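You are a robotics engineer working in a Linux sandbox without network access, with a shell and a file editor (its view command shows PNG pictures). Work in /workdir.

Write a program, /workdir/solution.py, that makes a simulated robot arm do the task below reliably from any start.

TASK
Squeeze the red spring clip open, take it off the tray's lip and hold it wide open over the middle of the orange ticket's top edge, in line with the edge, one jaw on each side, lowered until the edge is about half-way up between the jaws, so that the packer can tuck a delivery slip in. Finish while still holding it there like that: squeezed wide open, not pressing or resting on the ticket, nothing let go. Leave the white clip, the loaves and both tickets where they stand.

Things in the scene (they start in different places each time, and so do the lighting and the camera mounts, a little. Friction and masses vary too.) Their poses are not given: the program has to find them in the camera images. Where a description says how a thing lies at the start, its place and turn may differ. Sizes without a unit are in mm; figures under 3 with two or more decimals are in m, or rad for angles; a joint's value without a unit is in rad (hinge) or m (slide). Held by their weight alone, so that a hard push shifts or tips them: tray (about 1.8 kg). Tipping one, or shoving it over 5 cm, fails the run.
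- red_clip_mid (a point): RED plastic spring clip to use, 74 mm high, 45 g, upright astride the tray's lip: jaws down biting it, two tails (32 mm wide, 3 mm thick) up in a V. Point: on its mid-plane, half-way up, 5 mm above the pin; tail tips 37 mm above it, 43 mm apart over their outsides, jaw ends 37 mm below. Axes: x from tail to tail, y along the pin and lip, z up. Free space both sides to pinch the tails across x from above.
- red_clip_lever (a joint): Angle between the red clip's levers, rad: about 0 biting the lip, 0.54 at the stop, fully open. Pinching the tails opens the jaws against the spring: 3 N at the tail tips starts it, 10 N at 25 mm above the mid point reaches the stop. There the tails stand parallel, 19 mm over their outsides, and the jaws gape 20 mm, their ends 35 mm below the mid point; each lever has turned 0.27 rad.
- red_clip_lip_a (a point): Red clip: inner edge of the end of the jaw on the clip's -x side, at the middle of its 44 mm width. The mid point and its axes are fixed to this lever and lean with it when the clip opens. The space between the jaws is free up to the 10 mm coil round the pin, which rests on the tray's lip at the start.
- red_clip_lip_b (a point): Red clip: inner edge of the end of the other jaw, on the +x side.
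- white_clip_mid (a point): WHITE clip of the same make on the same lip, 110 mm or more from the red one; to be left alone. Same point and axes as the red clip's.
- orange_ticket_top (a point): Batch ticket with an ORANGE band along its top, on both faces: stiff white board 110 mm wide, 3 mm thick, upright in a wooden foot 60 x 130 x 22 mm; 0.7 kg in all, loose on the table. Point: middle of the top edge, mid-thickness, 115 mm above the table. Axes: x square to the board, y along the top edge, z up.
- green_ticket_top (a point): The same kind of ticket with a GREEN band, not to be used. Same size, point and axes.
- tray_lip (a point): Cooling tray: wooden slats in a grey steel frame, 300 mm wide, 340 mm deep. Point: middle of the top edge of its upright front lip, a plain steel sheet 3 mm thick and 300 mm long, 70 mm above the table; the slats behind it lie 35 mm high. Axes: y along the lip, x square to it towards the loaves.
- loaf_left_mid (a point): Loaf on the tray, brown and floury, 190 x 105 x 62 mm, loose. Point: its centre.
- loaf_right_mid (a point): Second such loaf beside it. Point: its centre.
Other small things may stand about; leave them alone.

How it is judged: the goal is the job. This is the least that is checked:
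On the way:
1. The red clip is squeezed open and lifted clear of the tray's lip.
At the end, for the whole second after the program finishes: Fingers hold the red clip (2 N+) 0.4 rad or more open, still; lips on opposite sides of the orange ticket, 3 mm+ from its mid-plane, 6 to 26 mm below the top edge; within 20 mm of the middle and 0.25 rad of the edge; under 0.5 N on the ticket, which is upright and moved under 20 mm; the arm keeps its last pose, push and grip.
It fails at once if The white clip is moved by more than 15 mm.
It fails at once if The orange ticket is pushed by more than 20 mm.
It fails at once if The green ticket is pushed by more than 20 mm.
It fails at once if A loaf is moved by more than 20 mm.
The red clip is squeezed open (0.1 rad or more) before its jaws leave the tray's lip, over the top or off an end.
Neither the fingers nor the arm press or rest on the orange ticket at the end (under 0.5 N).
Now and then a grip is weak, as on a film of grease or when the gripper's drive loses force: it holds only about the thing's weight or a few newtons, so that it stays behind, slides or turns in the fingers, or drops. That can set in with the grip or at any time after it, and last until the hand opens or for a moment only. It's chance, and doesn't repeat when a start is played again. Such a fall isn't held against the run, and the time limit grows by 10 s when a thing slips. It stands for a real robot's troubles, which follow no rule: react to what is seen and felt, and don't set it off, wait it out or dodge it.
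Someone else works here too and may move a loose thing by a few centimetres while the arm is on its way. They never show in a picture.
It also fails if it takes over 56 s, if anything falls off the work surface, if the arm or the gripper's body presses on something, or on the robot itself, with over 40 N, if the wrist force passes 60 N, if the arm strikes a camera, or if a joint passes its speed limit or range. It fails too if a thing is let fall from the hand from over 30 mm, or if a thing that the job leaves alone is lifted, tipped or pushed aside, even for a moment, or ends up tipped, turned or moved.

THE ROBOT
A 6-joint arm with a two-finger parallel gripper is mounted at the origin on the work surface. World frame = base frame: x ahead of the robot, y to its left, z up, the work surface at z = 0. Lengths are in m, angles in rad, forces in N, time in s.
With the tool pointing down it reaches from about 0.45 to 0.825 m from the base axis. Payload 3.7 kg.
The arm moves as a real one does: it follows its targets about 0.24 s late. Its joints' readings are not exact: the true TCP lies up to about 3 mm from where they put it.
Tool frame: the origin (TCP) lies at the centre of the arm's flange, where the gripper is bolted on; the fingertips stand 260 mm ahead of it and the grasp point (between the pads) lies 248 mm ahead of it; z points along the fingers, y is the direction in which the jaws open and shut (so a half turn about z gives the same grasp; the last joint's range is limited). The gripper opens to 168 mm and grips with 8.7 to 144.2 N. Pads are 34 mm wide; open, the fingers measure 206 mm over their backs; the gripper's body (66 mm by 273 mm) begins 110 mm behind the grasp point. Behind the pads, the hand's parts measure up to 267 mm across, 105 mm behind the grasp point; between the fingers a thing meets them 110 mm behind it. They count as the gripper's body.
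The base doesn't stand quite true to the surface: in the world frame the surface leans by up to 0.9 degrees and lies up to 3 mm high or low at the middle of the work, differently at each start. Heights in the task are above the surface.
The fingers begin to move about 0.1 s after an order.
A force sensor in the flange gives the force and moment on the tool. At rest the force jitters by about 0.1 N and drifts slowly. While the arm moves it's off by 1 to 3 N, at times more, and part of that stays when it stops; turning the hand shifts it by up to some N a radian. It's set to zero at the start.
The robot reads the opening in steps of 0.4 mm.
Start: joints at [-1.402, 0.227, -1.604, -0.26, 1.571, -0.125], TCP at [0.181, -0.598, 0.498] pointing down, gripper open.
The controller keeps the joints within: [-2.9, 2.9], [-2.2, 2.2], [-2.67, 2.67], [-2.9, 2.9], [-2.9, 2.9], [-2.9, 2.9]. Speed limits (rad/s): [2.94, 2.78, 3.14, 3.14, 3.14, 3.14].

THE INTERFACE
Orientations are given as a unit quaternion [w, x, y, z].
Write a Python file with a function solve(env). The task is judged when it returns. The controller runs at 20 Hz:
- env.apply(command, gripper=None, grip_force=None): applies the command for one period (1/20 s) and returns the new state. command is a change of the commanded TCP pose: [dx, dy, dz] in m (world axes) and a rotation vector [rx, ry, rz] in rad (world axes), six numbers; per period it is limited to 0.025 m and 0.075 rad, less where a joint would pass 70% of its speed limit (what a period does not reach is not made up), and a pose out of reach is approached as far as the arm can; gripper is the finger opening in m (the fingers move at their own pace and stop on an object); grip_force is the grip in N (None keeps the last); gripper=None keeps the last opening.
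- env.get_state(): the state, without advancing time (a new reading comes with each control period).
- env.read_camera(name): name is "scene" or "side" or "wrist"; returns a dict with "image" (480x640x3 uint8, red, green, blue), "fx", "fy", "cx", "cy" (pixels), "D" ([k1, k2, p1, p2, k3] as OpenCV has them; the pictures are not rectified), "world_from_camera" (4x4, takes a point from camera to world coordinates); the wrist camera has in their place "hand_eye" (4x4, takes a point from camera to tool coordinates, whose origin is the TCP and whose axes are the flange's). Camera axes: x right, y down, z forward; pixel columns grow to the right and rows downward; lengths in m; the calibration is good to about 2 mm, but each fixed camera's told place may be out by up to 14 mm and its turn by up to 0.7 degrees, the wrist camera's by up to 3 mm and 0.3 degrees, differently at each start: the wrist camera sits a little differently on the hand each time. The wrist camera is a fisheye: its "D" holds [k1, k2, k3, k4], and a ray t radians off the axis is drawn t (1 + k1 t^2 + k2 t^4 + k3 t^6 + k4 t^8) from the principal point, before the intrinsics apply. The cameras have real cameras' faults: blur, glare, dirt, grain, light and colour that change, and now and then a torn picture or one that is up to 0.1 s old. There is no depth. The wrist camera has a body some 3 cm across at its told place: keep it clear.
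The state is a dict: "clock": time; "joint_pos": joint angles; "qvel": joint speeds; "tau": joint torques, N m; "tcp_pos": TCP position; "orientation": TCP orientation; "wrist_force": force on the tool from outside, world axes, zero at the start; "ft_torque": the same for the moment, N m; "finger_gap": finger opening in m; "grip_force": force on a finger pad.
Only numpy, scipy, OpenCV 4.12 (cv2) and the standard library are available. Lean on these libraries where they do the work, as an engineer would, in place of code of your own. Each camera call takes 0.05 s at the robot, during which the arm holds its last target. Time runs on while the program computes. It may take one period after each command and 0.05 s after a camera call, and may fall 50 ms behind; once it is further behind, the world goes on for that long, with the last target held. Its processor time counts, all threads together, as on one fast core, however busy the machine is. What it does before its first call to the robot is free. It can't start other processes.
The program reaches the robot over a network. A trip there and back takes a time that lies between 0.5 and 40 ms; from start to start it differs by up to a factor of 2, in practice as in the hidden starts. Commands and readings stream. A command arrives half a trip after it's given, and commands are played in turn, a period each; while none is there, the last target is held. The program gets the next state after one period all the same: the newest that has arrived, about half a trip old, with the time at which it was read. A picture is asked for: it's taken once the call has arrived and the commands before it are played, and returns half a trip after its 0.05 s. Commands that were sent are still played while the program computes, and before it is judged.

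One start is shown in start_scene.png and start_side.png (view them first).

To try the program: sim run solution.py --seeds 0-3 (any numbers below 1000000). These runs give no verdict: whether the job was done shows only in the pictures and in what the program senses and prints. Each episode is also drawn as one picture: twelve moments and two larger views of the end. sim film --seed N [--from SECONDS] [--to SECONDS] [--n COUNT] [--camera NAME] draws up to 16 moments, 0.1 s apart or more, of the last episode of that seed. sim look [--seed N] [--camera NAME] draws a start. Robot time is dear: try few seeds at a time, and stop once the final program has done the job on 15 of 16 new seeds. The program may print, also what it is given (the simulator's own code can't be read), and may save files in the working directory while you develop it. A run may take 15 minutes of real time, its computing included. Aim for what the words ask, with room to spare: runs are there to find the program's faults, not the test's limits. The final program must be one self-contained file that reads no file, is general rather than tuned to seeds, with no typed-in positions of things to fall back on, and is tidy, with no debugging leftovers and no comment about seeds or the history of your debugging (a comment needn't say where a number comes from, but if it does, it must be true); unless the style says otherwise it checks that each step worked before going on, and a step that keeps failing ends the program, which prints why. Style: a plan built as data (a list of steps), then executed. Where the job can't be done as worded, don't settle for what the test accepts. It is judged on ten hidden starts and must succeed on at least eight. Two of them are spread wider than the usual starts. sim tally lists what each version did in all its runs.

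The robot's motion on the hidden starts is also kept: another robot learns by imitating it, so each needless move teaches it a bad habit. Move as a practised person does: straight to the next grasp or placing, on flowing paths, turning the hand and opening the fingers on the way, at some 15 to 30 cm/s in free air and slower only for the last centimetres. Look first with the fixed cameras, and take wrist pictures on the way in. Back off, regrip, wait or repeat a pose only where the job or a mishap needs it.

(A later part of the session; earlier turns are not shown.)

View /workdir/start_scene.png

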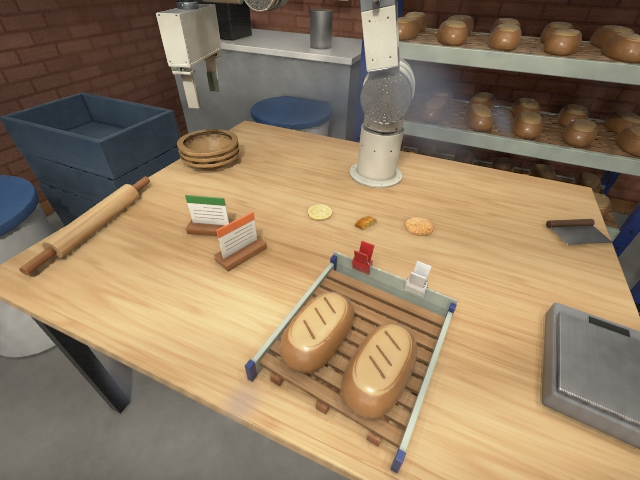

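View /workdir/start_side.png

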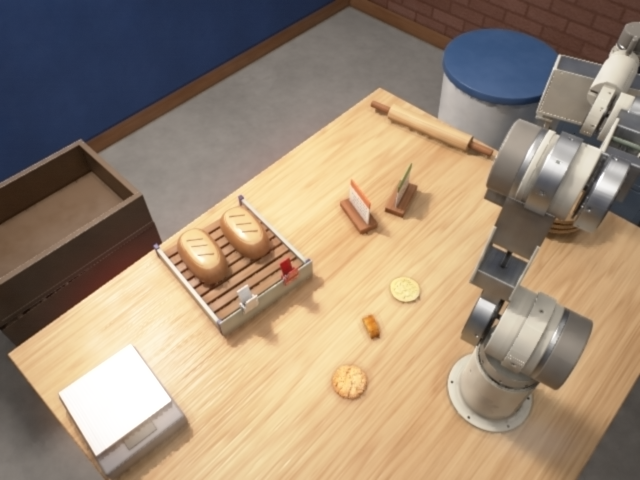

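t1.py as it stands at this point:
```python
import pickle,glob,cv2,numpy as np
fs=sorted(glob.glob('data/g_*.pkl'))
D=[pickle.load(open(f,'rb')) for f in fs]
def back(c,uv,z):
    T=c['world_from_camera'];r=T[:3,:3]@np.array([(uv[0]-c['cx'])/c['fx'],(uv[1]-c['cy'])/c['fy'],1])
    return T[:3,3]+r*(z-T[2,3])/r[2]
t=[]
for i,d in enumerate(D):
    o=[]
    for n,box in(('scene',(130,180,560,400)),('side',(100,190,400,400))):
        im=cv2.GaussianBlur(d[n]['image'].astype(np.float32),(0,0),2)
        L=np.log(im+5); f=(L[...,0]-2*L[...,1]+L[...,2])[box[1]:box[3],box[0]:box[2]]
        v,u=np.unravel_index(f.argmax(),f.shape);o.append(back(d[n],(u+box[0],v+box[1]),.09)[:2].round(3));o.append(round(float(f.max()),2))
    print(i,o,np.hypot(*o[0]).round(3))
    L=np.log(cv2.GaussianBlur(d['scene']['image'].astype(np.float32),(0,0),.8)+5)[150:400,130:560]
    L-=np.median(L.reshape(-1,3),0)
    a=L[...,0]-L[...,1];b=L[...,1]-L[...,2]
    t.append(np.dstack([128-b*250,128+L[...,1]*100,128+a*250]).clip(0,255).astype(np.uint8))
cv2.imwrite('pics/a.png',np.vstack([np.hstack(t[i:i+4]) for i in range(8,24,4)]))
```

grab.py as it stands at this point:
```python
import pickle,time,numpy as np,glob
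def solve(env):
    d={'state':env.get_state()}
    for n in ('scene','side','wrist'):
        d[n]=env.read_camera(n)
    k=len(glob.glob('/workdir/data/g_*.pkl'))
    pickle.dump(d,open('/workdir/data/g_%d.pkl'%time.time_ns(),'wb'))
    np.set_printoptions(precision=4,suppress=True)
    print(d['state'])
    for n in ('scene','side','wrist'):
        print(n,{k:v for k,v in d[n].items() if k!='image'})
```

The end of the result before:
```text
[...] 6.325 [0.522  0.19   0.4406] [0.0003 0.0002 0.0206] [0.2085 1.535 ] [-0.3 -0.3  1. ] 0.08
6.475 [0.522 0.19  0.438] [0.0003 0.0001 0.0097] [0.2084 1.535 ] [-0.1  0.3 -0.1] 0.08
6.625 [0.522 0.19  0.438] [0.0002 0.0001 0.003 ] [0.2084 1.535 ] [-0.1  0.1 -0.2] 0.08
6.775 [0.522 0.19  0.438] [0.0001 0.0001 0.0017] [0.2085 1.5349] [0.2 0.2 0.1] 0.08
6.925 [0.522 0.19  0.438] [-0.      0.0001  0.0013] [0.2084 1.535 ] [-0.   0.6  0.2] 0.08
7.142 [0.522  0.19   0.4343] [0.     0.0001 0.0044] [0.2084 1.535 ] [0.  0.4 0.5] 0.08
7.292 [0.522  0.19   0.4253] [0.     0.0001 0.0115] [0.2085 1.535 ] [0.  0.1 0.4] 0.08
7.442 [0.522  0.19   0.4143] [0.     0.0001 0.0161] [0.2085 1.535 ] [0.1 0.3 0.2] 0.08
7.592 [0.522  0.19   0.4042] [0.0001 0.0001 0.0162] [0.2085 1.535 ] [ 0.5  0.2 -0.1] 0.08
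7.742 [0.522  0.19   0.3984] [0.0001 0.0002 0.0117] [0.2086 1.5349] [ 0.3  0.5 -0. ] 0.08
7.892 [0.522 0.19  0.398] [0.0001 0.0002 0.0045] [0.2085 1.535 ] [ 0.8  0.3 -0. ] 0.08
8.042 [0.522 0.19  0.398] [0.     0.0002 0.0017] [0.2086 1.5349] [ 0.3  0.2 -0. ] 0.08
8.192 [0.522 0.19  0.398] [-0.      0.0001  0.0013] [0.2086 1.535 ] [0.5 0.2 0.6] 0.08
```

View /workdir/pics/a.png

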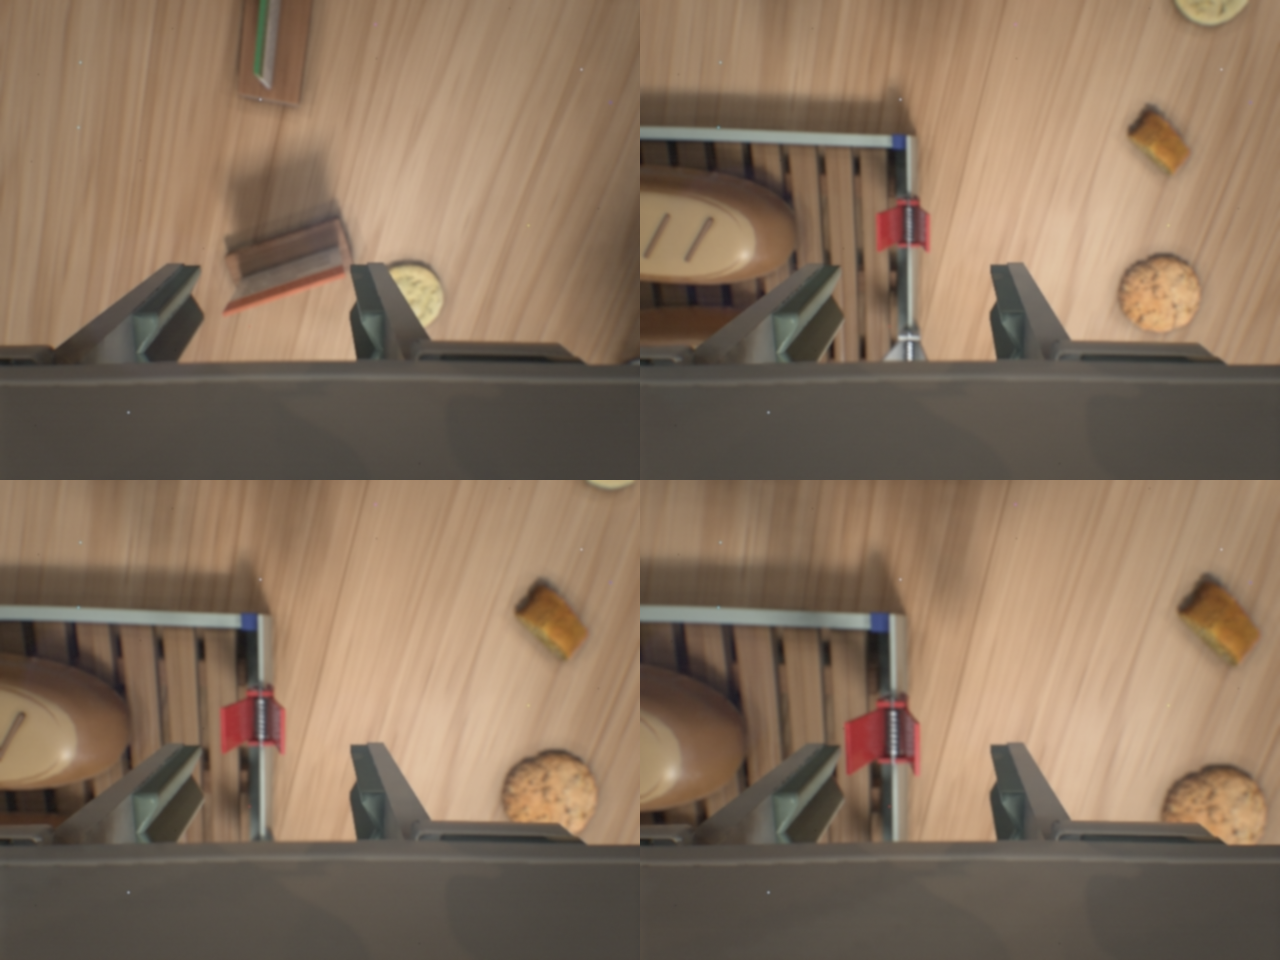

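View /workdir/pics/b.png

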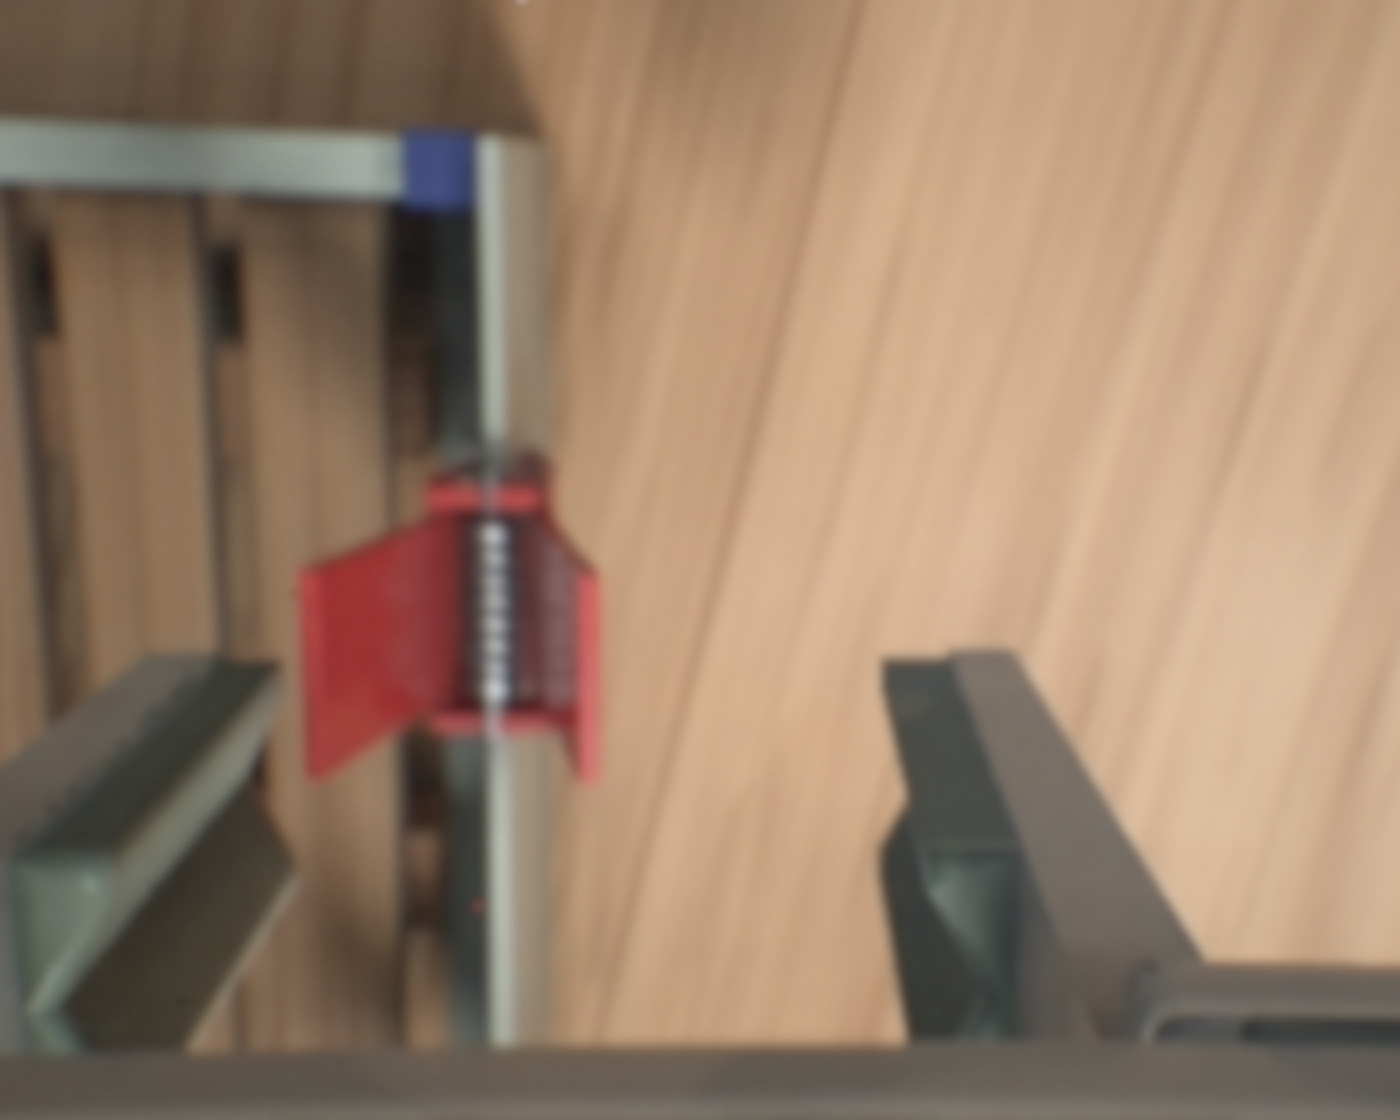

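```bash
cd /workdir; cat > t3.py <<'E'
import pickle,cv2,numpy as np
from scipy.spatial.transform import Rotation as Rot
log,p=pickle.load(open('data/ex1.pkl','rb'))
def back(c,uv,z):
    s=c['state'];T=np.eye(4);T[:3,:3]=Rot.from_quat(s['orientation'],scalar_first=True).as_matrix();T[:3,3]=s['tcp_pos'];T=T@c['hand_eye']
    K=np.array([[c['fx'],0,c['cx']],[0,c['fy'],c['cy']],[0,0,1]])
    n=cv2.fisheye.undistortPoints(np.array([[uv]],float),K,c['D'])[0,0]
    r=T[:3,:3]@np.r_[n,1];return (T[:3,3]+r*(z-T[2,3])/r[2]).round(4)
Q=[back(p[3],(130+(u+.5)/4-.5,100+(v+.5)/4-.5),.117) for u,v in[(302,570),(310,780),(600,570),(600,780)]]
print(np.array(Q),np.mean(Q,0))
print(back(p[0],(224,312),.115),back(p[0],(349,270),.115))
E
python3 t3.py
```

```text
[[0.5681 0.1817 0.117 ]
 [0.5609 0.2137 0.117 ]
 [0.5256 0.1711 0.117 ]
 [0.5184 0.2033 0.117 ]] [0.54325 0.19245 0.117  ]
[ 0.5096 -0.0695  0.115 ] [ 0.4137 -0.1325  0.115 ]
```

```bash
cd /workdir; python3 - <<'E'
s=open('ex1.py').read()
s=s[:s.index("    y=np.rad")]+'''    y=np.radians(-76.5)
    c=[.543,.1925]
    go([.5,-.15,.25],y,1.6,.08,wait=0)
    go(c+[.17],y,1.8);pic()
    go(c+[.104],y,1);pic()
    go(c+[.104],y,1,0.0,30,wait=10);pic(True)
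    go(c+[.20],y,1);pic(True)
    t=[.4617,-.101];y=np.radians(33.3-180)
    go(t+[.24],y,2);pic()
    go(t+[.19],y,.8);pic()
    go(t+[.16],y,.8);pic(True)
    pickle.dump((log,pics),open('/workdir/data/ex2.pkl','wb'))
'''
open('ex2.py','w').write(s)
E
sim run ex2.py --seeds 0; python3 -c "
import pickle,cv2,numpy as np
np.set_printoptions(precision=4,suppress=True,linewidth=200)
log,p=pickle.load(open('data/ex2.pkl','rb'))
I=[cv2.resize(c['image'][60:380,140:440,::-1],None,fx=2,fy=2,interpolation=cv2.INTER_CUBIC) for c in p[1:]]
cv2.imwrite('pics/a.png',np.vstack([np.hstack(I[:3]),np.hstack(I[3:])]))
for q,s in log[100::3]:print(round(s['clock'],3),q,s['tcp_pos']-q,s['joint_pos'][[0,5]],s['wrist_force'].round(1),round(s['finger_gap'],4),round(s['grip_force'],1))
"
```

View /workdir/pics/a.png

```text
seed 0: ran (15.55 s)
  peaks (forces smoothed over 0.04 s; joint_speed as a share of its limit): {'wrist_N': 20.47, 'joint_speed': 0.32}
seed 0 drawn, picture: /workdir/pics/film_26_0.png
1 run
5.117 [0.543  0.1925 0.352 ] [-0.0016 -0.0023  0.0035] [0.2016 1.5369] [-0.1 -0.1 -0.5] 0.08 0.0
5.267 [0.543  0.1925 0.352 ] [-0.0016 -0.0023  0.0018] [0.2016 1.5369] [ 0.4 -0.6  0.4] 0.08 0.0
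5.417 [0.543  0.1925 0.352 ] [-0.0017 -0.0023  0.0014] [0.2016 1.5369] [ 0.2 -0.   0.2] 0.08 0.0
5.625 [0.543  0.1925 0.352 ] [-0.0017 -0.0023  0.0009] [0.2016 1.5368] [0.2 0.  0.3] 0.08 0.0
5.775 [0.543  0.1925 0.352 ] [-0.0017 -0.0023  0.0006] [0.2016 1.5368] [ 0.4 -0.3  0.4] 0.0644 0.0
5.925 [0.543  0.1925 0.352 ] [-0.0017 -0.0023  0.0006] [0.2016 1.5369] [ 0.7 -0.   0.6] 0.0411 3.4
6.075 [0.543  0.1925 0.352 ] [-0.0014 -0.0022  0.0015] [0.2017 1.537 ] [-6.3 -0.8 11. ] 0.0191 34.3
6.225 [0.543  0.1925 0.352 ] [-0.0014 -0.0022  0.0016] [0.2017 1.5369] [-2.1 -0.6 19.2] 0.0191 29.9
6.375 [0.543  0.1925 0.352 ] [-0.0014 -0.0022  0.0016] [0.2017 1.5369] [-1.8 -0.4 19.2] 0.0191 29.9
6.525 [0.543  0.1925 0.352 ] [-0.0014 -0.0022  0.0016] [0.2017 1.5369] [-2.  -0.5 19.3] 0.0191 29.9
6.675 [0.543  0.1925 0.352 ] [-0.0014 -0.0022  0.0016] [0.2017 1.537 ] [-2.  -0.5 19.6] 0.0191 29.9
6.825 [0.543  0.1925 0.352 ] [-0.0014 -0.0022  0.0017] [0.2018 1.5369] [-1.8 -0.5 19.5] 0.0191 29.9
6.975 [0.543  0.1925 0.352 ] [-0.0014 -0.0022  0.0016] [0.2018 1.5369] [-2.  -0.5 19.4] 0.0191 29.9
7.3 [0.543  0.1925 0.3547] [-0.0014 -0.0022 -0.001 ] [0.2017 1.537 ] [-1.8 -0.5 19.3] 0.0191 29.9
7.45 [0.543  0.1925 0.367 ] [-0.0017 -0.0023 -0.0134] [0.2017 1.5369] [0.2 0.1 1.1] 0.0187 29.9
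7.6 [0.543  0.1925 0.3858] [-0.0021 -0.0023 -0.0266] [0.2018 1.537 ] [ 0.6  0.2 -2.9] 0.0187 29.9
7.75 [0.543  0.1925 0.4072] [-0.0016 -0.0023 -0.0312] [0.2017 1.5369] [-0.   0.2 -1.1] 0.0187 29.9
7.9 [0.543  0.1925 0.4273] [-0.0015 -0.0022 -0.0316] [0.2017 1.5369] [ 0.5  0.9 -0.8] 0.0187 29.9
8.05 [0.543  0.1925 0.4422] [-0.0015 -0.0022 -0.0261] [0.2017 1.5369] [ 0.5  0.7 -1.5] 0.0187 29.9
8.2 [0.543  0.1925 0.448 ] [-0.0016 -0.0023 -0.0143] [0.2017 1.537 ] [-0.2  0.2 -0.1] 0.0187 29.9
8.35 [0.543  0.1925 0.448 ] [-0.0017 -0.0023 -0.0038] [0.2017 1.537 ] [ 0.  -0.8  0.5] 0.0187 29.9
8.5 [0.543  0.1925 0.448 ] [-0.0017 -0.0022 -0.0014] [0.2018 1.537 ] [ 0.7  0.2 -1. ] 0.0187 29.9
8.65 [0.543  0.1925 0.448 ] [-0.0017 -0.0022 -0.0009] [0.2018 1.5369] [ 0.6 -0.5 -1.4] 0.0187 29.9
8.967 [0.5424 0.1904 0.4483] [-0.0011 -0.0001 -0.    ] [0.2017 1.5369] [ 0.3 -0.1 -1. ] 0.0187 29.9
9.117 [0.5395 0.1799 0.4497] [ 0.0016  0.0097 -0.0006] [0.2007 1.5404] [ 0.5  0.4 -0.8] 0.0187 29.9
9.267 [0.5345 0.162  0.4522] [ 0.0046  0.021  -0.0025] [0.1898 1.5577] [ 1.6  1.2 -0.6] 0.0187 29.9
9.417 [0.5279 0.1381 0.4554] [ 0.0075  0.0306 -0.0039] [0.166  1.5918] [ 1.6  0.4 -0.3] 0.0187 29.9
9.567 [0.5201 0.1098 0.4593] [ 0.0099  0.0384 -0.0047] [0.1306 1.6404] [ 2.8  0.  -0.6] 0.0187 29.9
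9.717 [0.5114 0.0785 0.4635] [ 0.0117  0.0443 -0.0053] [0.0851 1.7   ] [ 2.5 -0.5 -1.6] 0.0187 29.9
9.867 [0.5024 0.0458 0.468 ] [ 0.0128  0.0479 -0.0056] [0.0304 1.7665] [ 3.9 -1.3 -1.3] 0.0187 29.9
10.017 [0.4933 0.013  0.4725] [ 0.0132  0.0491 -0.0056] [-0.0315  1.836 ] [ 4.7 -0.9 -2.1] 0.0187 29.9
10.167 [ 0.4846 -0.0183  0.4767] [ 0.0129  0.0479 -0.0053] [-0.0977  1.905 ] [ 5.7 -1.9 -1.4] 0.0187 29.9
10.317 [ 0.4768 -0.0466  0.4806] [ 0.0118  0.0444 -0.0047] [-0.1648  1.9707] [ 6.8 -5.6 -0.8] 0.0187 29.9
10.467 [ 0.4702 -0.0705  0.4838] [ 0.01    0.0385 -0.004 ] [-0.2293  2.0306] [ 8.6 -5.2 -0.7] 0.0187 29.9
10.617 [ 0.4652 -0.0884  0.4863] [ 0.0076  0.0302 -0.0029] [-0.2868  2.0826] [ 8.3 -8.2 -0.7] 0.0187 29.9
10.767 [ 0.4623 -0.0989  0.4877] [ 0.0044  0.0195 -0.0016] [-0.3338  2.1241] [ 7.3 -9.   0.1] 0.0187 29.9
10.917 [ 0.4617 -0.101   0.488 ] [ 0.0009  0.0075 -0.0011] [-0.3653  2.1526] [ 9.  -9.4 -1. ] 0.0187 29.9
11.067 [ 0.4617 -0.101   0.488 ] [-0.0009  0.0009 -0.0006] [-0.38    2.1665] [ 8.5 -9.  -1.1] 0.0187 29.9
11.217 [ 0.4617 -0.101   0.488 ] [-0.0013 -0.0009 -0.    ] [-0.3839  2.1713] [ 7.8 -8.6 -1.7] 0.0187 29.9
11.367 [ 0.4617 -0.101   0.488 ] [-0.0015 -0.0015  0.0002] [-0.3853  2.1728] [ 7.7 -8.8 -1. ] 0.0187 29.9
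11.575 [ 0.4617 -0.101   0.4834] [-0.0016 -0.002   0.005 ] [-0.3864  2.1733] [ 8.1 -8.7 -1. ] 0.0187 29.9
11.725 [ 0.4617 -0.101   0.4722] [-0.0017 -0.0022  0.0154] [-0.3868  2.1734] [ 8.7 -9.2  0.9] 0.0187 29.9
11.875 [ 0.4617 -0.101   0.4583] [-0.0017 -0.0022  0.0206] [-0.3869  2.1734] [ 8.  -9.7 -0.1] 0.0187 29.9
12.025 [ 0.4617 -0.101   0.4458] [-0.0016 -0.0023  0.0203] [-0.387   2.1734] [  8.3 -10.   -0.7] 0.0187 29.9
12.175 [ 0.4617 -0.101   0.4386] [-0.0015 -0.0024  0.0148] [-0.387   2.1734] [ 8.4 -9.3 -1.3] 0.0187 29.9
12.325 [ 0.4617 -0.101   0.438 ] [-0.0015 -0.0024  0.0057] [-0.387   2.1734] [ 8.  -8.4 -0.8] 0.0187 29.9
12.475 [ 0.4617 -0.101   0.438 ] [-0.0016 -0.0023  0.002 ] [-0.387   2.1734] [ 8.1 -8.9 -0.2] 0.0187 29.9
12.625 [ 0.4617 -0.101   0.438 ] [-0.0017 -0.0023  0.0014] [-0.387   2.1734] [ 8.6 -8.9 -0.2] 0.0187 29.9
12.833 [ 0.4617 -0.101   0.4377] [-0.0017 -0.0023  0.0013] [-0.387   2.1734] [ 8.6 -8.9 -0.1] 0.0187 29.9
12.983 [ 0.4617 -0.101   0.4333] [-0.0017 -0.0023  0.0052] [-0.387   2.1734] [ 8.6 -9.1  0.2] 0.0187 29.9
13.133 [ 0.4617 -0.101   0.4258] [-0.0017 -0.0023  0.0102] [-0.387   2.1734] [ 8.4 -9.1  0.7] 0.0187 29.9
13.283 [ 0.4617 -0.101   0.4175] [-0.0017 -0.0023  0.0126] [-0.387   2.1734] [ 8.1 -9.7 -0.5] 0.0187 29.9
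13.433 [ 0.4617 -0.101   0.4108] [-0.0016 -0.0023  0.0115] [-0.387   2.1734] [ 7.6 -8.6  0.2] 0.0187 29.9
13.583 [ 0.4617 -0.101   0.408 ] [-0.0016 -0.0023  0.007 ] [-0.387   2.1734] [ 8.5 -9.3 -0.5] 0.0187 29.9
13.733 [ 0.4617 -0.101   0.408 ] [-0.0016 -0.0023  0.0024] [-0.387   2.1734] [ 8.7 -9.  -0.7] 0.0187 29.9
13.883 [ 0.4617 -0.101   0.408 ] [-0.0017 -0.0023  0.0012] [-0.3871  2.1734] [ 8.4 -9.  -0.4] 0.0187 29.9
14.033 [ 0.4617 -0.101   0.408 ] [-0.0017 -0.0023  0.001 ] [-0.387   2.1734] [ 8.1 -8.7  0. ] 0.0187 29.9
```

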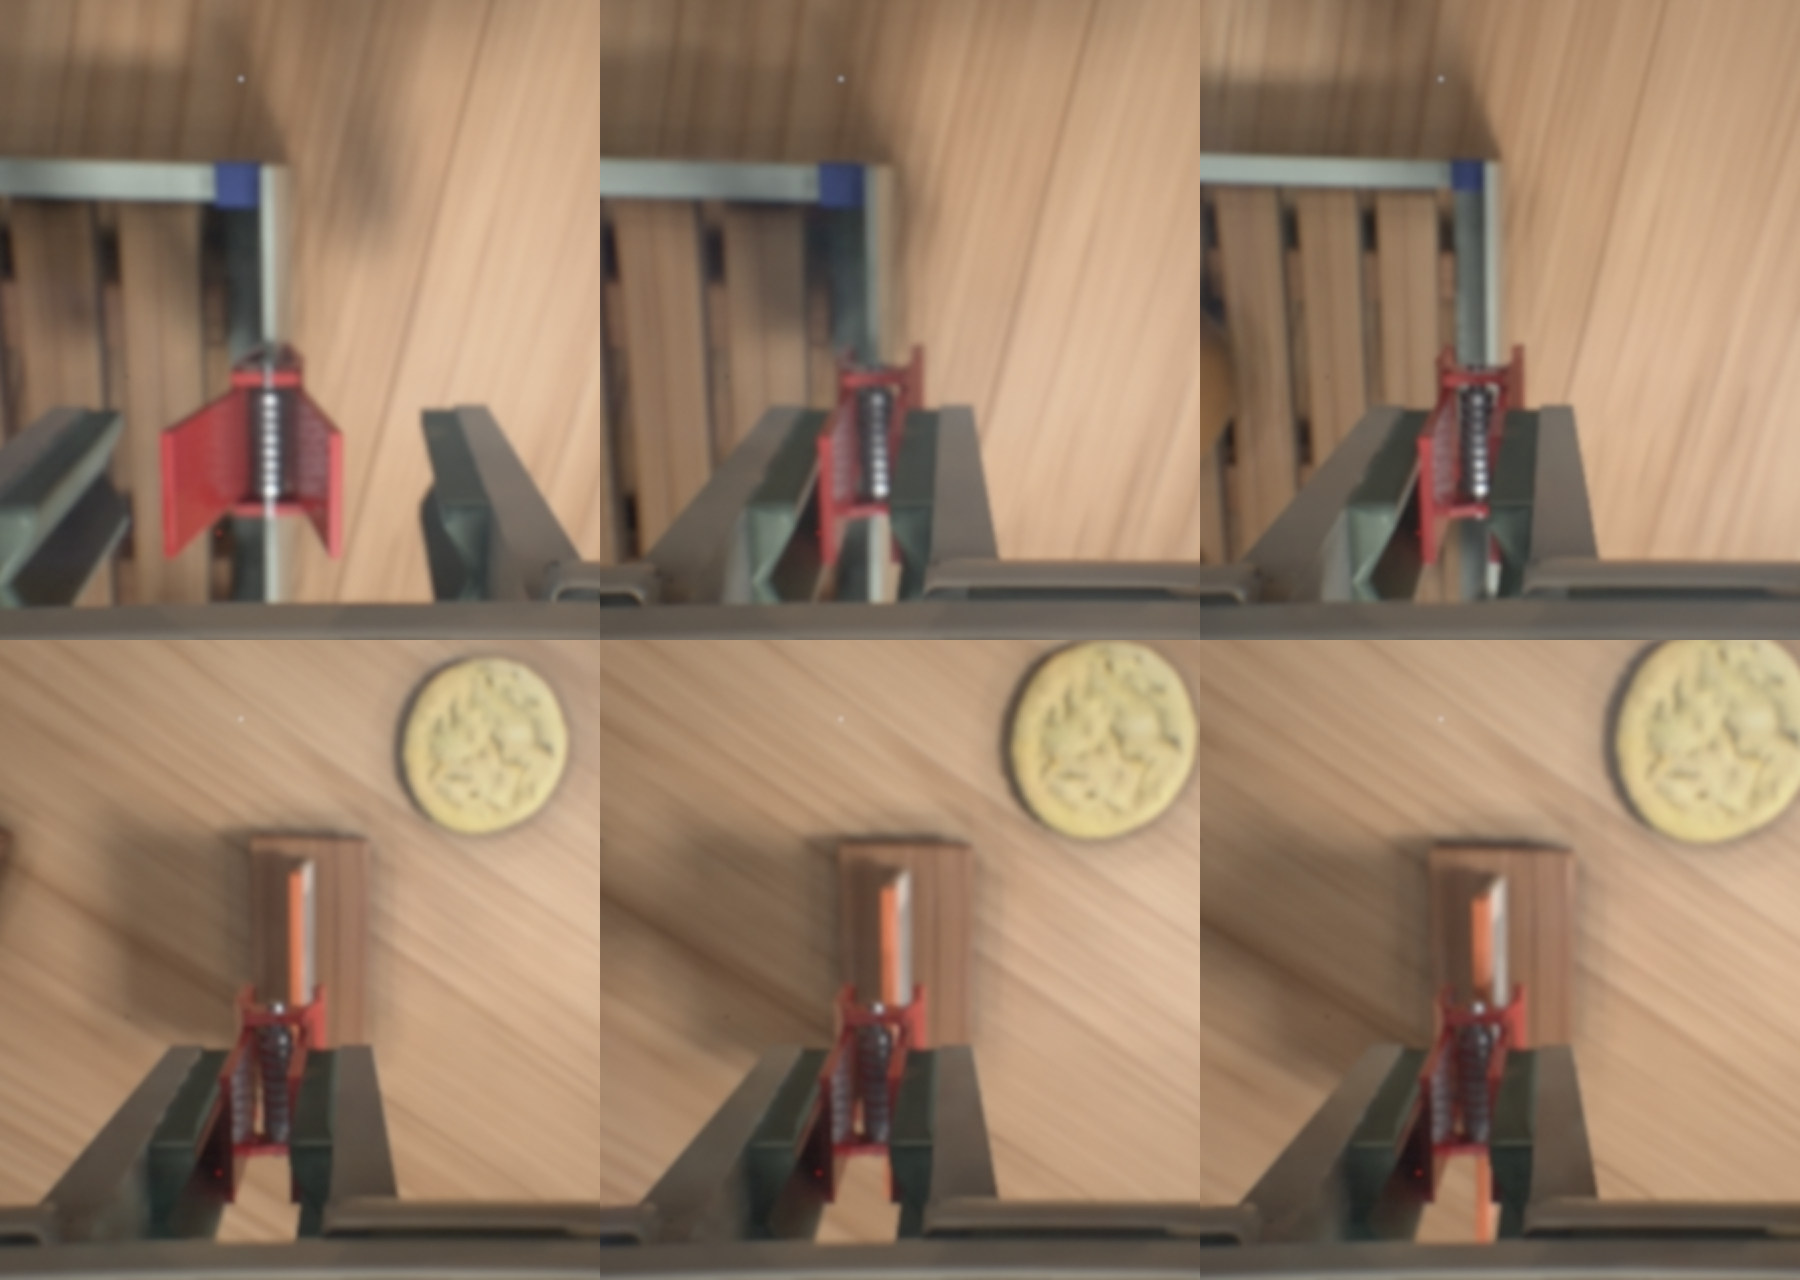

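```bash
cd /workdir; cat > vis.py <<'E'
import itertools
import cv2
import numpy as np
from scipy.optimize import least_squares
from scipy.spatial.transform import Rotation

cv2.setNumThreads(1)

# ---------------------------------------------------------------- the things (m, rad)
LIP_HEIGHT = 0.070
CLIP_PIN_HEIGHT = 0.075      # the coil rests on the lip
TICKET_HEIGHT = 0.115
LEVER_TURN = 0.27            # of each lever, from biting the lip to the stop


def frame(position, rotation=None):
    matrix = np.eye(4)
    matrix[:3, 3] = position
    if rotation is not None:
        matrix[:3, :3] = rotation.as_matrix()
    return matrix


def upright(pose):
    """Frame of a standing thing from (x, y, z, yaw)."""
    return frame(pose[:3], Rotation.from_rotvec([0, 0, pose[3]]))


def transform(matrix, points):
    return points @ matrix[:3, :3].T + matrix[:3, 3]


def box(xs, ys, zs):
    """Corners of a box given by its extents in mm."""
    return np.array(list(itertools.product(xs, ys, zs))) / 1000


def clip_shape(turn):
    """Convex parts of the clip, lowest first. Origin on the pin, x along it, z up."""
    jaw = box((-22, 22), (6.5, 9.5), (-30, 0))
    jaw[jaw[:, 2] < 0, 1] += 0.0035
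    tail = box((-16, 16), (6.5, 9.5), (0, 46))
    lean = Rotation.from_rotvec([-turn, 0, 0])
    jaw, tail = lean.apply(jaw), lean.apply(tail)
    mirror = np.array([1, -1, 1])
    return [(jaw, 0), (jaw * mirror, 0), (box((-19, 19), (-5, 5), (-3, 3)), 1),
            (box((-19, -16), (-8, 8), (-4, 4)), 0), (box((16, 19), (-8, 8), (-4, 4)), 0),
            (tail, 2), (tail * mirror, 2)]


# A shape is a list of (corners, material 0..2). Ticket: origin mid top edge, x along it.
TICKET = [(box((-65, 65), (-30, 30), (-115, -93)), 0),
          (box((-55, 55), (-1.5, 1.5), (-93, -18)), 1),
          (box((-55, 55), (-1.5, 1.5), (-18, 0)), 2)]
SHUT_CLIP = clip_shape(LEVER_TURN)
OPEN_CLIP = clip_shape(0.0)


class Picture:
    """A rectified picture as two colour ratios, log(R/G) and log(G/B), which shading leaves alone."""

    _maps = {}

    def __init__(self, shot, world_from_camera):
        self.K = np.array([[shot["fx"], 0, shot["cx"]], [0, shot["fy"], shot["cy"]], [0, 0, 1]])
        self.size = shot["image"].shape[1::-1]
        key = (shot["fx"], len(shot["D"]))
        if key not in self._maps:
            model = cv2.fisheye if "hand_eye" in shot else cv2
            self._maps[key] = model.initUndistortRectifyMap(
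                self.K, np.asarray(shot["D"], float), np.eye(3), self.K, self.size, cv2.CV_16SC2)
        image = cv2.remap(shot["image"], *self._maps[key], cv2.INTER_LINEAR, borderMode=cv2.BORDER_REPLICATE)
        self.image = image
        smooth = cv2.GaussianBlur(image.astype(np.float32), (3, 3), 0.7)
        logs = cv2.log(smooth + np.float32(2 + 0.06 * image[::8, ::8].mean()))
        self.chroma = cv2.transform(logs, np.array([[1, -1, 0], [0, 1, -1]], np.float32))
        self.eye = world_from_camera[:3, 3]
        self.P = self.K @ np.linalg.inv(world_from_camera)[:3]
        self.valid = np.ones(image.shape[:2], np.uint8)

    def project(self, points):
        h = points @ self.P[:, :3].T + self.P[:, 3]
        return h[..., :2] / np.maximum(h[..., 2:], 0.01)

    def on_level(self, pixel, z):
        """Where a pixel's ray meets the level z."""
        ray = np.linalg.solve(self.P[:, :3], [*pixel, 1])
        return self.eye + ray * (z - self.eye[2]) / ray[2]

    def plan(self, z, corner, cell, cells):
        """The colour ratios laid onto the level z; columns run along x, rows along y."""
        world_from_cell = np.array([[cell, 0, corner[0]], [0, cell, corner[1]], [0, 0, z], [0, 0, 1]])
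        return cv2.warpPerspective(self.chroma, self.P @ world_from_cell, cells,
                                   flags=cv2.INTER_LINEAR | cv2.WARP_INVERSE_MAP, borderMode=cv2.BORDER_REPLICATE)

    def window(self, shape, placement, margin):
        """(left, top, width, height) round a placed shape; it may reach outside the picture."""
        pixels = self.project(transform(placement, np.vstack([c for c, _ in shape])))
        low, high = np.floor(pixels.min(0)) - margin, np.ceil(pixels.max(0)) + margin
        return (*low.astype(int), *(high - low).astype(int))

    def cut(self, window):
        """Colour ratios and validity inside a window."""
        left, top, width, height = window
        shift = np.float32([[1, 0, -left], [0, 1, -top]])
        return tuple(cv2.warpAffine(layer, shift, (width, height), flags=cv2.INTER_NEAREST)
                     for layer in (self.chroma, self.valid))

    def draw(self, shape, placement, window, blur, fine=3):
        """The share of each of the three materials in each pixel of a window."""
        left, top, width, height = window
        canvas = np.zeros((height * fine, width * fine, 3), np.uint8)
        pixels = self.project(transform(placement, np.array([c for c, _ in shape])))
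        pixels = np.round(((pixels - (left, top) + 0.5) * fine - 0.5) * 16).astype(np.int32)
        for corners, (_, material) in zip(pixels, shape):
            colour = [255 * (material == k) for k in range(3)]
            cv2.fillConvexPoly(canvas, cv2.convexHull(corners), colour, cv2.LINE_8, 4)
        shares = cv2.resize(canvas, (width, height), interpolation=cv2.INTER_AREA)
        return cv2.GaussianBlur(shares.astype(np.float32) / 255, (0, 0), blur)


# Colour ratios of each shape's materials, less those of the wood round them.
TICKET_COLOURS = np.float32([[0.17, 0.05], [-0.17, -0.22], [0.45, 0.2]])
CLIP_COLOURS = np.float32([[0.6, -0.2], [0.0, -0.25], [0.9, -0.25]])


def match(picture, shape, colours, pose, reach):
    """Slide a shape over its level by up to `reach`; returns (correlation, pose)."""
    placement = upright(pose)
    window = picture.window(shape, placement, 5)
    left, top, width, height = window
    slack = int(reach * picture.K[0, 0] / np.linalg.norm(picture.eye - pose[:3])) + 1
    chroma, valid = picture.cut((left - slack, top - slack, width + 2 * slack, height + 2 * slack))
    if valid.mean() < 0.25:
        return -1.0, pose
    chroma[valid == 0] = np.median(chroma[::3, ::3][valid[::3, ::3] > 0], axis=0)
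    template = picture.draw(shape, placement, window, 1.0, fine=2) @ colours
    _, score, _, best = cv2.minMaxLoc(cv2.matchTemplate(chroma, template, cv2.TM_CCOEFF_NORMED))
    pixel = picture.project(pose[:3]) + best - slack
    return score, np.r_[picture.on_level(pixel, pose[2]), pose[3]]


ZONE_CORNER, ZONE_CELL, ZONE_CELLS = np.array([0.1, -0.8]), 0.005, (160, 320)


def zone_plan(picture, z):
    """The arm's work zone on the level z, as colour ratios less those of the surroundings."""
    plan = picture.plan(z, ZONE_CORNER, ZONE_CELL, ZONE_CELLS)
    coarse = cv2.resize(plan, None, fx=1 / 8, fy=1 / 8, interpolation=cv2.INTER_AREA)
    surroundings = cv2.medianBlur(cv2.medianBlur(coarse, 5), 5)
    return plan - cv2.resize(surroundings, ZONE_CELLS)


def peaks(score, count):
    """World (x, y) and cell of the best separate peaks of a zone map that the arm can reach."""
    rows, columns = np.indices(score.shape)
    xy = ZONE_CORNER + ZONE_CELL * np.dstack([columns, rows])
    radius = np.linalg.norm(xy, axis=2)
    score = np.where((radius > 0.36) & (radius < 0.86), score, -np.inf)
    for _ in range(count):
        cell = np.unravel_index(score.argmax(), score.shape)
        yield xy[cell], cell
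        score[np.linalg.norm(xy - xy[cell], axis=2) < 0.06] = -np.inf


def agreed(maps):
    """Sum of the cameras' zone maps, allowing for the errors in their mounts."""
    return sum(cv2.GaussianBlur(cv2.dilate(m, np.ones((7, 7))), (0, 0), 1.5) for m in maps)


def lip_yaw(pictures, clip_poses):
    """Direction of the strip of grey steel that runs through the clip."""
    yaws = np.radians(np.arange(0, 180, 2))
    along = np.r_[-0.2:-0.03:0.01, 0.04:0.21:0.01]
    offsets = np.stack([np.outer(np.cos(yaws), along), np.outer(np.sin(yaws), along)], -1)
    score = np.zeros(len(yaws))
    for picture, pose in zip(pictures, clip_poses):
        for z in (0.052, 0.062):
            points = np.dstack([pose[:2] + offsets, np.full(offsets.shape[:2], z)])
            warmth = cv2.remap(picture.chroma, picture.project(points).astype(np.float32), None, cv2.INTER_LINEAR)
            score -= warmth.sum(2).mean(1)
    return yaws[score.argmax()]


def find_clip(pictures):
    """Rough pose of the red clip on the lip, from the fixed cameras: (score, pose)."""
    redness = [cv2.GaussianBlur(zone_plan(p, 0.085) @ np.float32([1, -1]), (0, 0), 2).clip(0, None) for p in pictures]
    found = []
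    for xy, _ in peaks(agreed([np.sqrt(r) for r in redness]), 3):
        pose = np.r_[xy, CLIP_PIN_HEIGHT, np.arctan2(xy[1], xy[0]) + np.pi / 2]
        for _ in range(2):
            scores, poses = zip(*(match(p, SHUT_CLIP, CLIP_COLOURS, pose, 0.035) for p in pictures))
            pose = np.r_[np.mean(poses, 0)[:3], lip_yaw(pictures, poses)]
        found.append((np.mean(scores), pose))
    return found


def find_ticket(pictures):
    """Rough pose of the orange ticket from the fixed cameras: (score, pose)."""
    yaws = np.radians(np.arange(0, 180, 15))
    bands = [zone_plan(p, 0.106)[..., 0] for p in pictures]
    boards = [-zone_plan(p, 0.065).mean(2) for p in pictures]
    volume = []
    for yaw in yaws:
        reach = np.round(9 * np.array([np.cos(yaw), np.sin(yaw)])).astype(int)
        line = cv2.line(np.zeros((19, 19), np.float32), 9 - reach, 9 + reach, 1.0)
        line /= line.sum()
        volume.append(agreed([np.minimum(cv2.filter2D(band, -1, line), 2 * cv2.filter2D(board, -1, line) + 0.05)
                              for band, board in zip(bands, boards)]))
    found = []
    for xy, cell in peaks(np.max(volume, 0), 5):
        tries = []
        for yaw in yaws:
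            scores, poses = zip(*(match(p, TICKET, TICKET_COLOURS, np.r_[xy, TICKET_HEIGHT, yaw], 0.04) for p in pictures))
            tries.append((np.mean(scores), np.mean(poses, 0)))
        found.append(max(tries, key=lambda f: f[0]))
    return found
E
cat > t4.py <<'E'
import pickle,glob,time,sys
from vis import *
np.set_printoptions(precision=3,suppress=True,linewidth=200)
fs=sorted(glob.glob('data/g_*.pkl'));tiles=[]
for i,f in enumerate(fs):
    d=pickle.load(open(f,'rb'));t=time.process_time()
    P=[Picture(d[n],d[n]['world_from_camera']) for n in('scene','side')]
    c=find_clip(P);t1=time.process_time();k=find_ticket(P);t2=time.process_time()
    C=max(c,key=lambda f:f[0])[1];K=max(k,key=lambda f:f[0])[1]
    print(i,np.array([a for a,_ in c]),C,np.array([a for a,_ in k]),K,np.hypot(*K[:2]).round(2),round(t1-t,2),round(t2-t1,2))
    im=P[0].image[...,::-1].copy()
    for pose,L in((C,.1),(K,.055)):
        a=P[0].project(transform(upright(pose),np.array([[-L,0,0],[L,0,0]]))).round().astype(int);cv2.line(im,a[0],a[1],(255,0,0),1)
    im=im[150:330,130:560].copy();cv2.putText(im,str(i),(5,20),0,.7,(0,255,255),2);tiles.append(im)
cv2.imwrite('pics/a.png',np.vstack([np.hstack(tiles[i:i+4]) for i in range(0,24,4)]))
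E
OMP_NUM_THREADS=1 python3 t4.py
```

View /workdir/pics/a.png

```text
0 [ 0.869  0.869 -1.   ] [0.529 0.19  0.075 1.78 ] [ 0.787  0.292  0.316  0.777 -0.252] [ 0.449 -0.098  0.115  0.524] 0.46 0.04 0.22
1 [0.874 0.871 0.297] [0.396 0.298 0.075 1.815] [0.908 0.793 0.889 0.278 0.309] [ 0.422 -0.095  0.115  1.047] 0.43 0.03 0.23
2 [0.863 0.863 0.679] [0.42  0.312 0.075 1.571] [0.923 0.258 0.25  0.847 0.833] [ 0.673 -0.088  0.115  0.262] 0.68 0.03 0.24
3 [ 0.852  0.261 -1.   ] [0.514 0.148 0.075 1.676] [0.309 0.785 0.328 0.677 0.708] [ 0.568 -0.229  0.115  2.356] 0.61 0.03 0.23
4 [0.874 0.872 0.87 ] [0.555 0.245 0.075 1.641] [0.819 0.767 0.266 0.75  0.284] [ 0.514 -0.3    0.115  1.571] 0.6 0.03 0.23
5 [0.839 0.843 0.845] [0.513 0.153 0.075 1.326] [ 0.819  0.803  0.687 -0.381  0.306] [ 0.59  -0.15   0.115  2.618] 0.61 0.03 0.22
6 [0.853 0.854 0.328] [0.55  0.083 0.075 1.92 ] [0.754 0.317 0.746 0.598 0.33 ] [ 0.487 -0.271  0.115  1.047] 0.56 0.03 0.22
7 [0.91  0.869 0.321] [0.421 0.451 0.075 1.361] [0.811 0.305 0.28  0.743 0.758] [ 0.442 -0.023  0.115  1.309] 0.44 0.03 0.24
8 [0.89  0.886 0.871] [0.472 0.226 0.075 1.536] [0.292 0.255 0.274 0.628 0.211] [ 0.502 -0.095  0.115  0.524] 0.51 0.03 0.23
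9 [0.879 0.88  0.676] [0.453 0.255 0.075 1.571] [0.879 0.749 0.802 0.34  0.226] [ 0.508 -0.108  0.115  2.618] 0.52 0.03 0.23
10 [0.766 0.309 0.769] [0.426 0.123 0.075 1.501] [0.864 0.871 0.792 0.344 0.32 ] [ 0.632 -0.115  0.115  0.   ] 0.64 0.03 0.23
11 [0.879 0.884 0.885] [0.571 0.288 0.075 0.977] [0.715 0.259 0.307 0.666 0.631] [ 0.529 -0.15   0.115  2.356] 0.55 0.03 0.23
12 [0.856 0.856 0.262] [0.492 0.232 0.075 1.361] [0.864 0.271 0.835 0.823 0.248] [ 0.481 -0.26   0.115  2.88 ] 0.55 0.03 0.23
13 [ 0.888  0.89  -1.   ] [0.546 0.066 0.075 1.466] [0.855 0.858 0.288 0.756 0.272] [ 0.528 -0.462  0.115  1.309] 0.7 0.03 0.23
14 [ 0.871 -1.     0.867] [0.449 0.291 0.075 2.059] [0.331 0.33  0.316 0.589 0.594] [ 0.549 -0.079  0.115  2.88 ] 0.56 0.03 0.24
15 [0.883 0.88  0.877] [0.536 0.374 0.075 1.117] [0.332 0.651 0.286 0.348 0.225] [ 0.54  -0.183  0.115  1.833] 0.57 0.03 0.25
16 [0.839 0.839 0.385] [0.544 0.178 0.075 0.977] [0.293 0.313 0.262 0.36  0.261] [ 0.702 -0.534  0.115  0.262] 0.88 0.03 0.23
17 [0.862 0.858 0.851] [0.47  0.299 0.075 1.745] [0.807 0.802 0.75  0.318 0.292] [ 0.545 -0.178  0.115  2.618] 0.57 0.03 0.23
18 [0.782 0.777 0.327] [0.444 0.32  0.075 1.536] [0.729 0.672 0.726 0.276 0.273] [ 0.613 -0.162  0.115  0.   ] 0.63 0.03 0.23
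19 [0.849 0.849 0.566] [0.555 0.137 0.075 1.815] [0.284 0.751 0.272 0.733 0.684] [ 0.632 -0.203  0.115  0.   ] 0.66 0.03 0.24
20 [0.891 0.875 0.34 ] [0.595 0.361 0.075 1.501] [0.356 0.791 0.758 0.257 0.337] [ 0.531 -0.249  0.115  1.047] 0.59 0.03 0.25
21 [0.873 0.873 0.871] [0.51  0.203 0.075 1.257] [0.282 0.297 0.262 0.738 0.716] [ 0.483 -0.213  0.115  2.094] 0.53 0.03 0.24
22 [0.874 0.873 0.877] [0.535 0.294 0.075 1.92 ] [0.911 0.866 0.797 0.291 0.297] [ 0.497 -0.407  0.115  2.88 ] 0.64 0.03 0.23
23 [0.858 0.861 0.284] [0.45  0.16  0.075 1.606] [0.341 0.368 0.718 0.382 0.713] [ 0.546 -0.076  0.115  2.88 ] 0.55 0.03 0.24
```

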